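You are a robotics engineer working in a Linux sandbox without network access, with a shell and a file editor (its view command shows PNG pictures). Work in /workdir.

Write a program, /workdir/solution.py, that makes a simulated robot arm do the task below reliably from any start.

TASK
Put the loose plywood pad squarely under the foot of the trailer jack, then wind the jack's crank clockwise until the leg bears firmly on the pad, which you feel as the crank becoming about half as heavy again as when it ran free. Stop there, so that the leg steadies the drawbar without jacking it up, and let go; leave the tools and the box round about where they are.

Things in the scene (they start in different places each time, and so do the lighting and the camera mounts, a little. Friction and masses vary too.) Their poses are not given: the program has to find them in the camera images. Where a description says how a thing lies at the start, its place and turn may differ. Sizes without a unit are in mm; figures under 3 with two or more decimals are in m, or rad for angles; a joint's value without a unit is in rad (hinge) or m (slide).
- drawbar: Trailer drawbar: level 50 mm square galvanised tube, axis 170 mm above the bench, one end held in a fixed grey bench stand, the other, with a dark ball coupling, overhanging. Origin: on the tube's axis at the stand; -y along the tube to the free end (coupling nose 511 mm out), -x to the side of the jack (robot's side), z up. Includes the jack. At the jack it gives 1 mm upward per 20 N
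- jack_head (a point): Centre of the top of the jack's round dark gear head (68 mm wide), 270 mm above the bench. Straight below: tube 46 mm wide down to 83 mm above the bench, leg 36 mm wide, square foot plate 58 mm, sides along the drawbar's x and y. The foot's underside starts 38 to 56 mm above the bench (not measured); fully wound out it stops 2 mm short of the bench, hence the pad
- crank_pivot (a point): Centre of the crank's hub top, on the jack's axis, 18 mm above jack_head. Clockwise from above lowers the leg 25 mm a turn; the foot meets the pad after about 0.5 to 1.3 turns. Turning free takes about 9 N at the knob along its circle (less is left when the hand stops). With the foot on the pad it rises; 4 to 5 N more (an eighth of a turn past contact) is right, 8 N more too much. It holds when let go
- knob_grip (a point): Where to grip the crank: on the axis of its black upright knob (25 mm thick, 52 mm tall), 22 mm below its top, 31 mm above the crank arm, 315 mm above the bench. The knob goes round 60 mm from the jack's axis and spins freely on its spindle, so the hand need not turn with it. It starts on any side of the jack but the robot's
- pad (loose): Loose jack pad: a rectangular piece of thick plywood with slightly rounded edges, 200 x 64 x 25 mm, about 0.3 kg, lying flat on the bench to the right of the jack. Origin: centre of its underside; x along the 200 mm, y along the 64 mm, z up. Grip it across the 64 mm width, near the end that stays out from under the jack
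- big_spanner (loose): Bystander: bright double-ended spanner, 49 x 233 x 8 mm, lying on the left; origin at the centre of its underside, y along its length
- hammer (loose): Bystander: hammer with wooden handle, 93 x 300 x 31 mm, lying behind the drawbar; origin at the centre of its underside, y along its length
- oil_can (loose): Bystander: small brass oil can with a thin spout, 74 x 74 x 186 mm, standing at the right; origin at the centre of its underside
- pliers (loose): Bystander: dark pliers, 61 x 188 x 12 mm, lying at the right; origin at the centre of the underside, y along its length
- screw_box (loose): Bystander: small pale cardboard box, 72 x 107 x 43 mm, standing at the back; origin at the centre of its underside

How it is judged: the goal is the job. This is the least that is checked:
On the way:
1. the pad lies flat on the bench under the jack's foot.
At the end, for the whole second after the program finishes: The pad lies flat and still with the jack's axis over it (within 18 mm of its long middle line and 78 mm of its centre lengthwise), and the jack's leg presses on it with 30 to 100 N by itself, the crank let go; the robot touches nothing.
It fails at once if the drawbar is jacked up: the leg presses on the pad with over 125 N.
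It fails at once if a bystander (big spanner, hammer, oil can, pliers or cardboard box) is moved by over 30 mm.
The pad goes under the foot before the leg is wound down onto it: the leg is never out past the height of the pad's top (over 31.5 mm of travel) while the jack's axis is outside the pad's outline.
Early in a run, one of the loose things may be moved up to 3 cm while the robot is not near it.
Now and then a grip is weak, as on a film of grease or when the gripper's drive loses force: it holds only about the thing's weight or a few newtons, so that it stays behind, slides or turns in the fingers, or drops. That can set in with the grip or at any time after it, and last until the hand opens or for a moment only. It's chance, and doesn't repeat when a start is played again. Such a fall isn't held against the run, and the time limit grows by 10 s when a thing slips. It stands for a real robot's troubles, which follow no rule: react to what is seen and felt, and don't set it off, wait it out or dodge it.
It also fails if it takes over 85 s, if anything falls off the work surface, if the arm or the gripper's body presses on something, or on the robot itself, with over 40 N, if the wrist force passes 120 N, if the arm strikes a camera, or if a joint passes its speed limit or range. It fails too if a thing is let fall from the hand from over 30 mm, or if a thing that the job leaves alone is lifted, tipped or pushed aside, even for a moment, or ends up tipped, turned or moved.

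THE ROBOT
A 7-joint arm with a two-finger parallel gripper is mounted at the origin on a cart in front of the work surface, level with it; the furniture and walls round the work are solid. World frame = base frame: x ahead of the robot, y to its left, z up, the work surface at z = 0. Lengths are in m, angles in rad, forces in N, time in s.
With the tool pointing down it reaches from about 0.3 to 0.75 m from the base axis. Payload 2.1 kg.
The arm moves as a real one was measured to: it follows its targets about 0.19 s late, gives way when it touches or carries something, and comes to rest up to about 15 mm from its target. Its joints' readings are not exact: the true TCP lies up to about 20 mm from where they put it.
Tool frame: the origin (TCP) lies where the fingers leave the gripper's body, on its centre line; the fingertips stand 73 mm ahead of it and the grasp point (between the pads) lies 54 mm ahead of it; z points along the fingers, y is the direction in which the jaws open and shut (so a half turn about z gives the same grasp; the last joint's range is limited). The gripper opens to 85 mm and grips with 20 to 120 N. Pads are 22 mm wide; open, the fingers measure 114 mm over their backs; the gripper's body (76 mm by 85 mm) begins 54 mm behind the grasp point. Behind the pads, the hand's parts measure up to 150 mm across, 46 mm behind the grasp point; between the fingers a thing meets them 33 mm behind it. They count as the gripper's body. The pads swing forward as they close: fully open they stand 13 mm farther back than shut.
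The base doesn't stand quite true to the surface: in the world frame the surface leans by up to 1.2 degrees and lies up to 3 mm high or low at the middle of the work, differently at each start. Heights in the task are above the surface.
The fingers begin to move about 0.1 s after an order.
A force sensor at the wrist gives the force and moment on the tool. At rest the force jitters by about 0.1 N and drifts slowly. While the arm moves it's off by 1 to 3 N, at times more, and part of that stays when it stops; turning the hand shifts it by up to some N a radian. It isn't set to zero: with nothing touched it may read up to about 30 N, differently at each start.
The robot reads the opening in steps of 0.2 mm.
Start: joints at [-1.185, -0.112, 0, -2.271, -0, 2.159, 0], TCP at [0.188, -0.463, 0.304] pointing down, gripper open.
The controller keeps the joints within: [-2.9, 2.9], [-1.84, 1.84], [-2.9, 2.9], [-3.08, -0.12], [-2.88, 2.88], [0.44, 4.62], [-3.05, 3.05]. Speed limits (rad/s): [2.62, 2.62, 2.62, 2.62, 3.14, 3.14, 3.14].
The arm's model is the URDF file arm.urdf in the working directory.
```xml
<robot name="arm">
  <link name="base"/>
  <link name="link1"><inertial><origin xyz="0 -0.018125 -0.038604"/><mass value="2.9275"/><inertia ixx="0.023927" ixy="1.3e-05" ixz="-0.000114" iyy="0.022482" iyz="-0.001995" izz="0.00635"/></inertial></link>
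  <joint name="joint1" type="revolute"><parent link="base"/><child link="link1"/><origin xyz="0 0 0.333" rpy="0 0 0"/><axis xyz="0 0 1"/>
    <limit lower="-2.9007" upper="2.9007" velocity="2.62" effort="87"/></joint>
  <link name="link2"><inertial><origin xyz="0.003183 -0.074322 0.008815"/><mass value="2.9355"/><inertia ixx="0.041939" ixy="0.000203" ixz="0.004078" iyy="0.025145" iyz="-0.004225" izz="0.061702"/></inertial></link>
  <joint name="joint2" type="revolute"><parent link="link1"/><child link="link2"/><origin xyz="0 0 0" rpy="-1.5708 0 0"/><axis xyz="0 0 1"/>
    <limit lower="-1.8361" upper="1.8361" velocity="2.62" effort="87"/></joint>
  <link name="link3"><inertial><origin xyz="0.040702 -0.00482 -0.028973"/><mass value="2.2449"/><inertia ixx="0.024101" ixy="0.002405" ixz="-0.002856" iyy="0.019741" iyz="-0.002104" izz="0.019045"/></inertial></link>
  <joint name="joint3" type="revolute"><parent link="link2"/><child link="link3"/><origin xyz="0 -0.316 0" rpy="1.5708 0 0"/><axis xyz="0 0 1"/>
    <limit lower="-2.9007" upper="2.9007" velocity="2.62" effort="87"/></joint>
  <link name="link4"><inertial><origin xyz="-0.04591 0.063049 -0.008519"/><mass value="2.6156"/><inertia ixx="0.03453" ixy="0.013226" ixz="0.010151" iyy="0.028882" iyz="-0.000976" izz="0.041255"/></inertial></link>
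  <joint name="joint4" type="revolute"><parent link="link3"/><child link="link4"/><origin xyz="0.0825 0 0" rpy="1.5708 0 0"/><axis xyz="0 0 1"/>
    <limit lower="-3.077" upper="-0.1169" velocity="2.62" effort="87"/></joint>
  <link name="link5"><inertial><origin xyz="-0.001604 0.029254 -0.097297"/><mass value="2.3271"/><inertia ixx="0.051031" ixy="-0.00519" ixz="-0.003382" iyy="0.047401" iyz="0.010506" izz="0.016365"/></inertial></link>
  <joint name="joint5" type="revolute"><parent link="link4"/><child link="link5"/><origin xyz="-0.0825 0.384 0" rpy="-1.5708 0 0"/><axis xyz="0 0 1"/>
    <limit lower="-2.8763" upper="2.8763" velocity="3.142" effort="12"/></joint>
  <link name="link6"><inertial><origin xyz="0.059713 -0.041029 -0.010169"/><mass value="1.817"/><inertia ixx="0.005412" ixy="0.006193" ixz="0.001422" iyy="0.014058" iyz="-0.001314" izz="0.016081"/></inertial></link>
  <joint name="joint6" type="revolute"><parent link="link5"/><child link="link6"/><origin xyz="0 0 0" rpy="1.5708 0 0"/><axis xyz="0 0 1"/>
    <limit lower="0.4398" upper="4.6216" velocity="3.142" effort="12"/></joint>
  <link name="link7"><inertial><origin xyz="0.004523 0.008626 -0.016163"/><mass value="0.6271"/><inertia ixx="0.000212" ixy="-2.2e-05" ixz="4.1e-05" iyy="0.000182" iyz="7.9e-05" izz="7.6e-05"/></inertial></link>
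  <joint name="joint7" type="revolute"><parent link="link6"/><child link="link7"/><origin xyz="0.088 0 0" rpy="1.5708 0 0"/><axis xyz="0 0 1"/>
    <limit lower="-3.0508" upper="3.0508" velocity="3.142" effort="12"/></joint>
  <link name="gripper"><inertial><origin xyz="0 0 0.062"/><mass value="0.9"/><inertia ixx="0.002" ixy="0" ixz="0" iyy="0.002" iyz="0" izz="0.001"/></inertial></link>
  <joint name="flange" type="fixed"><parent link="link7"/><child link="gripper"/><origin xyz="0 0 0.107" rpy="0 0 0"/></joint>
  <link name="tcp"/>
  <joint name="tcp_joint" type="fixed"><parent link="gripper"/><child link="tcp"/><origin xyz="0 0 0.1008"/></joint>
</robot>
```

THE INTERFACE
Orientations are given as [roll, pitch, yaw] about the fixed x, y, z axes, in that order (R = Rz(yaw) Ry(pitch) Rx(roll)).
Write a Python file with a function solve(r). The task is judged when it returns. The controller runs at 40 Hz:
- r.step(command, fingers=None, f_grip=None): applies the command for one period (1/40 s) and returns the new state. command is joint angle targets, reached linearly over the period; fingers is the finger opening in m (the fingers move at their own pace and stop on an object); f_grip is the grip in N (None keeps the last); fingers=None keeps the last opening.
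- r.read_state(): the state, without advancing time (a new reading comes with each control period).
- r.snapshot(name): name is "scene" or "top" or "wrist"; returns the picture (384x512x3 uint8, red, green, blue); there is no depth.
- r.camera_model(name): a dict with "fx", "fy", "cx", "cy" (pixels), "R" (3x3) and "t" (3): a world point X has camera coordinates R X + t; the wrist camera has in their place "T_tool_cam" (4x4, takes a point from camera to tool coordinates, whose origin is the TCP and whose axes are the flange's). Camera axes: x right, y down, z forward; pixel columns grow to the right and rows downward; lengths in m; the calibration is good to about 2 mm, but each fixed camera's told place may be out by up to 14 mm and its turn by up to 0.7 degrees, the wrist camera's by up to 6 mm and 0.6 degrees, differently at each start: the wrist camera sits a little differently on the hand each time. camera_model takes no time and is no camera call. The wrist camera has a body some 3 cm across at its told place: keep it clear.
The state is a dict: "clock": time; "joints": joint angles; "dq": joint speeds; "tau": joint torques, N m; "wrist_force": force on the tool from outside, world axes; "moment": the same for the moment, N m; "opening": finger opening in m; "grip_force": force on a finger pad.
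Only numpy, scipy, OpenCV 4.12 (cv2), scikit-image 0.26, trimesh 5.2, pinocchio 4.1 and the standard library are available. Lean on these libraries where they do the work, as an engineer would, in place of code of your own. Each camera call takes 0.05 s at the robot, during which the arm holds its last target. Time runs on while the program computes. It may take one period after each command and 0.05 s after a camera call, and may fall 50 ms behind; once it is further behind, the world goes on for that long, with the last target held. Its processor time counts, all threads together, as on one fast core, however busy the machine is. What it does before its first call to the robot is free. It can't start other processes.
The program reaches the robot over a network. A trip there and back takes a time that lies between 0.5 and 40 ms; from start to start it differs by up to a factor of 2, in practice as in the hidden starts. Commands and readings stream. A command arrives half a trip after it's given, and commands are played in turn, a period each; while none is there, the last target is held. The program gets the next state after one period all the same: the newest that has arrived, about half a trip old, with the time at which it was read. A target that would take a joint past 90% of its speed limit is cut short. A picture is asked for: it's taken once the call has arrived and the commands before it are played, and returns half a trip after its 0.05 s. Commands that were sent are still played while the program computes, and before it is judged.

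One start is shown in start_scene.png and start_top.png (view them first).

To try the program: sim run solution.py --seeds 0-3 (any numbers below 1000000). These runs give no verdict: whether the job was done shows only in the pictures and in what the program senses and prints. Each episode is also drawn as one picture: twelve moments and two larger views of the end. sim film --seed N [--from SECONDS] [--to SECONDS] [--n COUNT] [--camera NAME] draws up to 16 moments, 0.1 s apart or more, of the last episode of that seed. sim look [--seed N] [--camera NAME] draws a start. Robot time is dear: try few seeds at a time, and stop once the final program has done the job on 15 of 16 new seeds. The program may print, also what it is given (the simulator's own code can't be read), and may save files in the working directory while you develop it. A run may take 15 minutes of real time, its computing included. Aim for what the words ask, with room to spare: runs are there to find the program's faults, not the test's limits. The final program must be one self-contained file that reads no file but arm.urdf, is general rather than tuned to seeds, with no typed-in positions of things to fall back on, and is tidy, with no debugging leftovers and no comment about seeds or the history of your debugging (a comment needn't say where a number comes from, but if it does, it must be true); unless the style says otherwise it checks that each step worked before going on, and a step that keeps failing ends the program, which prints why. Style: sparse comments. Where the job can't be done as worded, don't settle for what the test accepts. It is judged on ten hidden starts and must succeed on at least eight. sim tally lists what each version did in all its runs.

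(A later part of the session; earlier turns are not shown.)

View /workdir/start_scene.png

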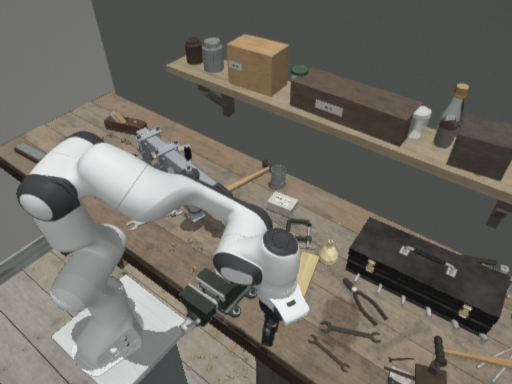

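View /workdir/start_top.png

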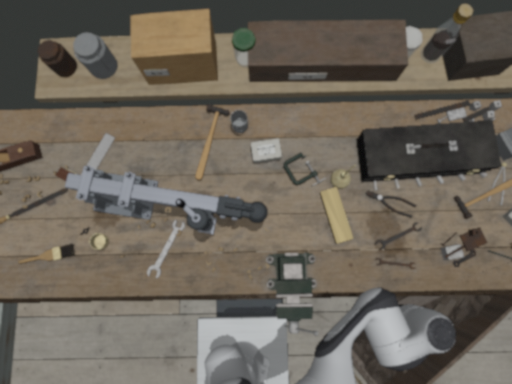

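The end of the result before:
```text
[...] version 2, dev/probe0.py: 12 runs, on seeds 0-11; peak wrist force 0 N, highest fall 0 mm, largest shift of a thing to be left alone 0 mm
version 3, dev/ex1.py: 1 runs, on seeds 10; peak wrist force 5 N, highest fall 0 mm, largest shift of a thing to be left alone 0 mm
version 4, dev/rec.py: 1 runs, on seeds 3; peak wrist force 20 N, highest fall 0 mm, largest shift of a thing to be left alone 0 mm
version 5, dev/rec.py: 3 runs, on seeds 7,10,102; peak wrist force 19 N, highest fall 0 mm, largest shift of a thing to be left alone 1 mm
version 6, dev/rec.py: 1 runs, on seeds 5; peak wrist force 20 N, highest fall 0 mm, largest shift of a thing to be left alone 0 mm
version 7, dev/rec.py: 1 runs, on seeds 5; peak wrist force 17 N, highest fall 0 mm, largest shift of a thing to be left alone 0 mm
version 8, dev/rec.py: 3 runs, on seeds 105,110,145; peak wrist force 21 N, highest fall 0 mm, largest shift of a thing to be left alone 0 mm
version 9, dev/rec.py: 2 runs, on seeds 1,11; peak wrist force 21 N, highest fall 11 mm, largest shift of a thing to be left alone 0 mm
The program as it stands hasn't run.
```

```bash
cd /workdir && sed -n 328,520p solution.py
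```

```bash
cd /workdir && cat dev/views.py dev/t_top.py dev/inj_slip.py dev/lift.py
```

```text
    return p[:3], fits.mean()


def find_fixtures(view, jack):
    """Discs (x, y, radius) along the outlines of the dark green vice and clamp."""
    green = cv2.morphologyEx(view.green.astype(np.uint8), cv2.MORPH_OPEN, np.ones((2, 2)))
    mask = green | cv2.dilate(green, np.ones((13, 13))) & (view.steel > 0.4)
    contours = cv2.findContours(mask, cv2.RETR_EXTERNAL, cv2.CHAIN_APPROX_NONE)[0]
    pixels = np.vstack([np.empty((0, 2))] + [c[::3, 0] for c in contours if cv2.contourArea(c) > 25])
    local = to_local(jack, view.unproject(pixels, BAR_TOP_Z))
    off_drawbar = (box_gap(local, [BAR_BEHIND, 0.1], [0.05, 0.33]) > 0) & (disc_gap(local, 0, 0.08) > 0)
    return at_height(view.unproject(pixels[off_drawbar], 0.04), 0.002)


def find_can(view, pad):
    """The oil can as a disc (x, y, radius), if it stands near the pad."""
    def template(p):
        gap = disc_gap(p, 0, CAN_RADIUS - 0.002)
        return gap < 0, (gap > 0) & (gap < 0.012)

    corners = to_world(pad, (PAD_HALF + 0.006) * [[1, 1], [1, -1], [-1, -1], [-1, 1]])
    yellow = cv2.fillConvexPoly(view.yellow.copy(), view.project(at_height(corners, PAD_THICK)).round().astype(np.int32), 0)
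    pose, score = view.search([(yellow, template)], 0.02, ahead(pad, 0.1)[:2], 0.16, 0.05, 0.003)
    return np.array([[*pose[:2], CAN_RADIUS]]) if score > 0.45 else np.empty((0, 3))


def room_for_pad(view, jack):
    """The least turn of the pad about the jack's axis that keeps it off a tool lying on its left."""
    cells = np.stack(np.mgrid[-0.19:-0.06:0.003, 0:0.07:0.003], -1)
    steel = cv2.blur(view.steel * view.visible, (2, 2))
    tool = cells[view.sample(steel, view.project(at_height(to_world(jack, cells), 0.005))) > 0.5]
    for yaw in np.arange(0, 0.41, 0.04):
        if box_gap(turn(tool, -yaw), [-CENTRE_TO_JACK, 0], PAD_HALF).min(initial=1.0) > 0.014:
            return yaw
    raise Failed("there is no room for the pad in front of the jack")


# Route

def drawbar_discs(jack):
    bar = [[BAR_BEHIND, y, 0.034] for y in np.arange(0.1, BALL_ALONG, -0.02)]
    discs = np.array(bar + [[BAR_BEHIND, BALL_ALONG, BALL_RADIUS], [0, 0, HEAD_RADIUS]])
    return at_height(to_world(jack, discs[:, :2]), discs[:, 2])


def knob_disc(jack, angle):
    return np.r_[jack[:2] + turn([CRANK_RADIUS, 0], angle), KNOB_RADIUS]


def seen_from(poses, discs):
    poses = np.atleast_2d(poses)
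    return turn(discs[:, :2] - poses[:, None, :2], -poses[:, 2:])


def wrist_gap(poses, discs):
    """Clearance of the finger links, the wrist and the boss on its front right."""
    p = seen_from(poses, discs)
    boss = box_gap(turn(p, np.pi / 4), [0.045, 0], [0.045, 0.033])
    return (np.minimum.reduce([boss, disc_gap(p, 0, 0.05), box_gap(p, 0, [0.02, 0.075])]) - discs[:, 2]).min(1)


def pad_gap(poses, discs, inset):
    """Clearance of the fingers and the pad, held inset farther in than usual."""
    p = seen_from(poses, discs)
    gaps = np.minimum(box_gap(p, [GRIP_TO_CENTRE - inset, 0], PAD_HALF), box_gap(p, 0, [0.014, 0.06]))
    return (gaps - discs[:, 2]).min(1, initial=1.0)


def grip_inset(grip, fixtures):
    """How much farther along the pad to grip, for the open fingers to miss the vice."""
    insets = np.arange(0, 0.061, 0.005)
    p = seen_from([ahead(grip, inset) for inset in insets], fixtures)
    gaps = (box_gap(p, 0, [0.014, 0.066]) - fixtures[:, 2]).min(1, initial=0.008)
    return insets[gaps.argmax()]


def plan_route(start, goal, low_groups, high, inset):
    """Planar hand poses from start to goal, bent away from low clutter and from the drawbar."""
    count, scale = 18, np.array([1, 1, 0.15])
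    line = np.linspace(start, goal, count)

    def route(x):
        return np.vstack([start, x.reshape(-1, 3) / scale, goal])

    def residuals(x):
        poses = route(x)
        gaps = np.array([wrist_gap(poses, high)] + [pad_gap(poses, low, inset) for low in low_groups])
        crowding = np.maximum(0.035 - gaps, 0) ** 2 / 0.02
        return np.r_[crowding.ravel(), 0.6 * np.diff(poses * scale, axis=0).ravel(), 2 * np.diff(poses * scale, 2, axis=0).ravel()]

    return route(least_squares(residuals, (line[1:-1] * scale).ravel(), x_scale=0.01, ftol=0.01, max_nfev=15).x)


# Arm

class Arm:
    """Streams hand poses, making up for the arm's lag, friction and softness."""

    STIFFNESS = np.diag([45, 40, 45, 22, 38, 27, 12]), np.diag([340] * 3 + [10] * 3)  # at the joints, at the tool
    DAMPING = np.diag([6.5, 7.3, 4.5, 4.8, 4.5, 3, 1.7]), np.diag([30] * 3 + [1] * 3)
    ROTORS = np.array([0.25, 0.2, 0.2, 0.15, 0.07, 0.05, 0.04])
    FRICTION = np.array([0.8, 0.9, 0.6, 0.7, 0.65, 0.7, 0.3])

    def __init__(self, robot):
        self.robot, self.data = robot, MODEL.createData()
        self.state = robot.read_state()
        self.targets = deque([self.state["joints"]], maxlen=7)
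        self.forces = deque([self.state["wrist_force"]], maxlen=8)
        self.trim, self.push = np.zeros(7), np.zeros(2)
        self.give_way()
        self.fingers, self.grip = OPEN, None
        self.mount, self.mount_checked = robot.camera_model("wrist")["T_tool_cam"].copy(), False

    def tool(self, joints=None):
        pin.framesForwardKinematics(MODEL, self.data, self.state["joints"] if joints is None else joints)
        return self.data.oMf[TCP].homogeneous

    def pose(self):
        """The measured hand pose, placed by where the fingers are."""
        tool = self.tool()
        position = tool[:3, 3] + GRASP_POINT * (tool[:3, 2] + [0, 0, 1])
        return np.r_[position, np.arctan2(tool[1, 0], tool[0, 0])]

    def force(self, count=8):
        return np.mean(list(self.forces)[-count:], 0)

    def joints_for(self, pose):
        rotation, q = pin.rpy.rpyToMatrix(np.pi, 0, pose[3]), self.targets[-1].copy()
        for _ in range(3):
            tool = self.tool(q)
            error = np.r_[pose[:3] - tool[:3, 3], pin.log3(rotation @ tool[:3, :3].T), -q[2]]
            jacobian = np.vstack([pin.computeFrameJacobian(MODEL, self.data, q, TCP, pin.LOCAL_WORLD_ALIGNED), np.eye(7)[2]])
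            q += np.linalg.solve(jacobian.T @ jacobian + 1e-4 * np.eye(7), jacobian.T @ error)
        if np.any(q < MODEL.lowerPositionLimit + 0.03) or np.any(q > MODEL.upperPositionLimit - 0.03):
            raise Failed(f"the hand pose {pose.round(3)} is out of reach")
        return q

    def step(self, pose=None):
        self.target = self.target if pose is None else np.array(pose)
        q = self.joints_for(self.target)
        error = self.targets[2] - self.state["joints"]
        self.targets.append(q)
        q, rate = self.targets[-2], (q - self.targets[-3]) / (2 * DT)
        acceleration = (self.targets[-1] - 2 * q + self.targets[-3]) / DT ** 2
        jacobian = pin.computeFrameJacobian(MODEL, self.data, q, TCP, pin.LOCAL_WORLD_ALIGNED)
        stiffness, damping = (a + jacobian.T @ b @ jacobian for a, b in (self.STIFFNESS, self.DAMPING))
        torque = (pin.crba(MODEL, self.data, q) @ acceleration + self.ROTORS * acceleration
                  + damping @ rate + self.FRICTION * np.tanh(rate / 0.01) + jacobian[:2].T @ self.push)
        calm = 1 / (1 + np.sum((self.targets[-1] - self.targets[0]) ** 2) / 0.03 ** 2)
        self.trim = np.clip(self.trim + 3.5 * DT * calm * np.clip(error, -0.02, 0.02), -0.12, 0.12)
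        command = q + np.linalg.solve(stiffness, torque) + 0.45 * error + self.trim
        command = np.clip(command, MODEL.lowerPositionLimit + 0.02, MODEL.upperPositionLimit - 0.02)
        self.state = self.robot.step(command, self.fingers, self.grip)
        self.forces.append(self.state["wrist_force"])

    def hold(self, seconds):
        for _ in range(round(seconds / DT)):
            self.step()

    def settle(self, tolerance=0.008, timeout=1.5):
        for i in range(round(timeout / DT)):
            self.step()
            still = np.abs(self.state["dq"]).max() < 0.02
            if i > 3 and still and np.linalg.norm(self.pose()[:3] - self.target[:3]) < tolerance:
                break

    def move(self, *waypoints, speed=0.2, stop=None):
        """Move smoothly through the waypoints; False if stop() ended the move early."""
        poses = np.array([self.target, *waypoints])
        lengths = np.linalg.norm(np.diff(poses, axis=0) * [1, 1, 1, 0.25], axis=1) + 1e-6
        path = CubicSpline(np.r_[0, np.cumsum(lengths)] / lengths.sum(), poses, bc_type="natural")
        count = int(max(lengths.sum() / speed, 3.8 * np.sqrt(lengths.sum()), 0.3) / DT)
        for u in np.arange(1, count + 1) / count:
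            self.step(path(u ** 3 * (10 - 15 * u + 6 * u * u)))
            if stop and stop():
                self.give_way()
                return False
        return True

    def give_way(self):
        """Stay where the hand is, and stop pressing."""
        self.target = self.pose()
        self.targets.extend([self.joints_for(self.target)] * 7)
        self.trim *= 0.3
        self.push = np.zeros(2)

    def bump_guard(self, limit):
        rest = self.force()
        return lambda: np.linalg.norm(self.force(2) - rest) > limit

    def touch_down(self, depth, press, speed):
        """Sink until the bench pushes back; False if it is not met within depth."""
        rest = self.force()[2]
```

```text
import sys;sys.path[:0]=[".","dev"]
from show import *
import glob,re
def wview(d,p):
    T=fk(p["q"]);v=View(p["im"],d["ms"]["wrist"],T@p["mount"]);v.visible=finger_mask(v,T);return v,T
def padviews(ns):
    for n in ns:
        d=load(n);W=[p for p in d["pics"] if p["name"]=="wrist"];seen=False
        for i,p in enumerate(W):
            z=fk(p["q"])[2,3]
            if .31<z<.345 and fk(p["q"])[1,3]<-.08: seen=True
            if seen and z<.345: yield n,i,d,p
if __name__=="__main__":
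    rows=[]
    for n,i,d,p in padviews(sys.argv[1:]):
        if n=="5" and i>9: continue
        v,T=wview(d,p);g=lambda x:cv2.cvtColor((np.clip(x,0,1)*255).astype("u1"),8)
        rows.append(np.vstack([x[120:320,195:325] for x in(p["im"][...,::-1],g(v.yellow*v.visible),g(v.steel),g(.5+np.log(v.light+.05)))]))
    while len(rows)%12: rows.append(rows[0]*0)
    cv2.imwrite("dev/a.png",cv2.resize(np.vstack([np.hstack(rows[i:i+12]) for i in range(0,len(rows),12)]),None,fx=1.2,fy=1.2))
import sys;sys.path.insert(0,".")
from solution import *
import pickle,glob,time
cv2.setNumThreads(1)
ds=[pickle.load(open(f,"rb")) for f in sorted(glob.glob("dev/start_*.pkl"))]
items=[(str(i),d["top"],d["top_m"]) for i,d in enumerate(ds)]
from scipy.spatial.transform import Rotation as Ro
M0=dict(ds[0]["top_m"]);M0["R"]=Ro.from_matrix([d["top_m"]["R"] for d in ds]).mean().as_matrix();C=np.mean([-d["top_m"]["R"].T@d["top_m"]["t"] for d in ds],0);M0["t"]=-M0["R"]@C
items+=[(f[-7:-4],cv2.imread(f)[...,::-1].copy(),M0) for f in sorted(glob.glob("dev/tops/*.png"))]
ims=[];res=[]
for n,im,M in items:
    t0=time.process_time();v=View(im,M,pin.SE3(M["R"],M["t"]).inverse().homogeneous)
    j=find_drawbar(v);t1=time.process_time()
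    p=find_pad(v,.025,np.array([.5,-.1]),[.25,.5],np.arange(-1.5,1.55,.1),.006);t2=time.process_time()
    fx=find_fixtures(v,j);can=find_can(v,p)
    vice=fx[(fx[:,0]<.48)&(fx[:,0]>.2)&(abs(fx[:,1]+.17)<.2)];r=vice[vice[:,0]>vice[:,0].max()-.05]
    off=np.array([.374-vice[:,0].max(),-.172-(r[:,1].max()+r[:,1].min())/2,0])
    j,p,fx,can=j+off,p+off,fx+off,can+off
    g=ahead(p,-GRIP_TO_CENTRE);goal=ahead(j,-.13);hi=drawbar_discs(j)
    fx=fx[disc_gap(fx[:,:2],(g+goal)[:2]/2,.35)<0];t3=time.process_time()
    s=grip_inset(g,fx);g=ahead(g,s);R=plan_route(g,goal,[fx,can],hi,s);print('inset %.3f'%s,end=' ');t4=time.process_time()
    res.append(np.r_[j,p]);print('room',room_for_pad(v,j-off),end=' ')
    print(n,j.round(3),p.round(3),can.round(2)[:,:2],"pick %.3f %.3f route %.3f %.3f %.3f"%(wrist_gap(g,hi)[0],pad_gap(g,fx,s)[0],wrist_gap(R,hi).min(),pad_gap(R,fx,s).min(),pad_gap(R,can,s).min()),"t %.2f %.2f %.2f"%(t1-t0,t2-t1,t4-t3))
    o=cv2.resize(im[...,::-1],None,fx=2,fy=2,interpolation=cv2.INTER_CUBIC)
    pr=lambda P,z:((v.project(at_height(P-off[:2],z))+.25)*2).astype("i4")
    for q in R[::2].tolist()+[R[-1]]: cv2.polylines(o,[pr(to_world(ahead(np.array(q),.072-s),PAD_HALF*[[1,1],[1,-1],[-1,-1],[-1,1]]),.025)],True,(255,0,0),1)
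    for q in pr(fx[:,:2],.04):cv2.circle(o,q,1,(0,0,255),-1)
    for q in pr(can[:,:2],.02):cv2.circle(o,q,20,(0,0,255),1)
    cv2.circle(o,pr(j[None,:2],.27)[0],21,(0,255,0),1);cv2.circle(o,pr(to_world(j,[[.064,-.18]]),.17)[0],22,(0,255,0),1)
    o=o[260:580,360:740].copy();cv2.putText(o,n,(3,14),0,.5,(0,255,255));ims.append(o)
res=np.array(res);print(res.min(0).round(3),res.max(0).round(3))
for k in range(3):cv2.imwrite(f"dev/{'abc'[k]}.png",np.vstack([np.hstack(ims[24*k+i:24*k+i+6]) for i in range(0,24,6)]))

def _inject(R,job):
    st=dict(pad=0,knob=0,k2=0)
    def hook(f,g):
        a=job.arm
        if f==0.045 and a.state["opening"]>.055 and a.state["grip_force"]>20 and st["pad"]==0 and a.target[1]>job.jack[1]-.17: st["pad"]=1;print("INJECT pad",a.state["clock"])
        if 0<st["pad"]<9: st["pad"]+=1;return .072,g
        if f==0 and st["k2"]==0 and job.turned>2.6: st["k2"]=1;print("INJECT knob",a.state["clock"])
        if 0<st["k2"]<9: st["k2"]+=1;return .032,g
        if f==0 and st["knob"]==0 and job.loaded_at>0 and np.mean([d[1] for d in R.drags[-6:]])>12.6: st["knob"]=1;print("INJECT knob loaded",a.state["clock"])
        if 0<st["knob"]<9: st["knob"]+=1;return .032,g
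        return f,g
    R.hook=hook
import sys;sys.path[:0]=[".","dev"]
from show import *
from scipy.optimize import least_squares
def lift(d):
    sc=[p for p in d["pics"] if p["name"]=="scene"];M=d["ms"]["scene"];pose=pin.SE3(M["R"],M["t"]).inverse().homogeneous
    a,b=(View(p["im"],M,pose) for p in(sc[0],sc[-1]));j=d["jack"]
    # locate the drawbar in the scene picture, then register its steel/wood outline before and after
    P=lambda u,v,z:np.r_[to_world(j,[u,v]),z]
    out=[]
    for X,r in((P(.064,-.18,.17),15),(P(0,0,.12),12)):
        c=a.project(X);up=a.project(X+[0,0,.001])-c
        g=np.stack(np.mgrid[-r:r+1,-r:r+1],-1)+c
        A,B=(cv2.GaussianBlur(v.steel,(0,0),1.2) for v in(a,b))
        from scipy.ndimage import map_coordinates as mc
        f=lambda im,p:mc(im,[p[...,1],p[...,0]],order=3)
        s=least_squares(lambda x:(f(B,g+x[0]*up)-f(A,g)).ravel(),[1.],loss="soft_l1",f_scale=.05).x[0];out.append(s)
    c=a.project(P(.03,-.06,.17)).astype(int);z=lambda p:cv2.resize(p["im"][c[1]-55:c[1]+45,c[0]-45:c[0]+55,::-1],None,fx=5,fy=5,interpolation=cv2.INTER_CUBIC)
    return out,np.hstack([z(sc[0]),z(sc[-1]),cv2.absdiff(z(sc[0]),z(sc[-1]))*3])
if __name__=="__main__":
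    ps=[];zs=[]
    for n in sys.argv[1:]:
        d=load(n);dr=np.array(d["drags"]);G,T,p,tg,tu=arrays(d);k=np.flatnonzero(np.diff(tu)!=0)
        F=G("wrist_force")[k]-d["rest"];m=min(len(k),len(dr));F=F[:m];dr=dr[:m]
        rad=np.sqrt(np.maximum((F[:,:2]**2).sum(1)-dr[:,1]**2,0))
        o,z=lift(d);zs.append(z);print(n,"nose lift %.1f mm -> leg %.0f N"%(o[0],o[0]*.296/.476*20))
        ps.append(panel(np.degrees(dr[:,0]),np.c_[dr[:,1],rad,F[:,2],(p[k,2]-p[k[0],2])[:m]*1e3],n+" drag,|radial|,fz,z",w=1800,h=330,ylim=(-5,16)))
    cv2.imwrite("dev/a.png",np.vstack(ps[:6]));cv2.imwrite("dev/b.png",np.vstack(zs[:4]))
```

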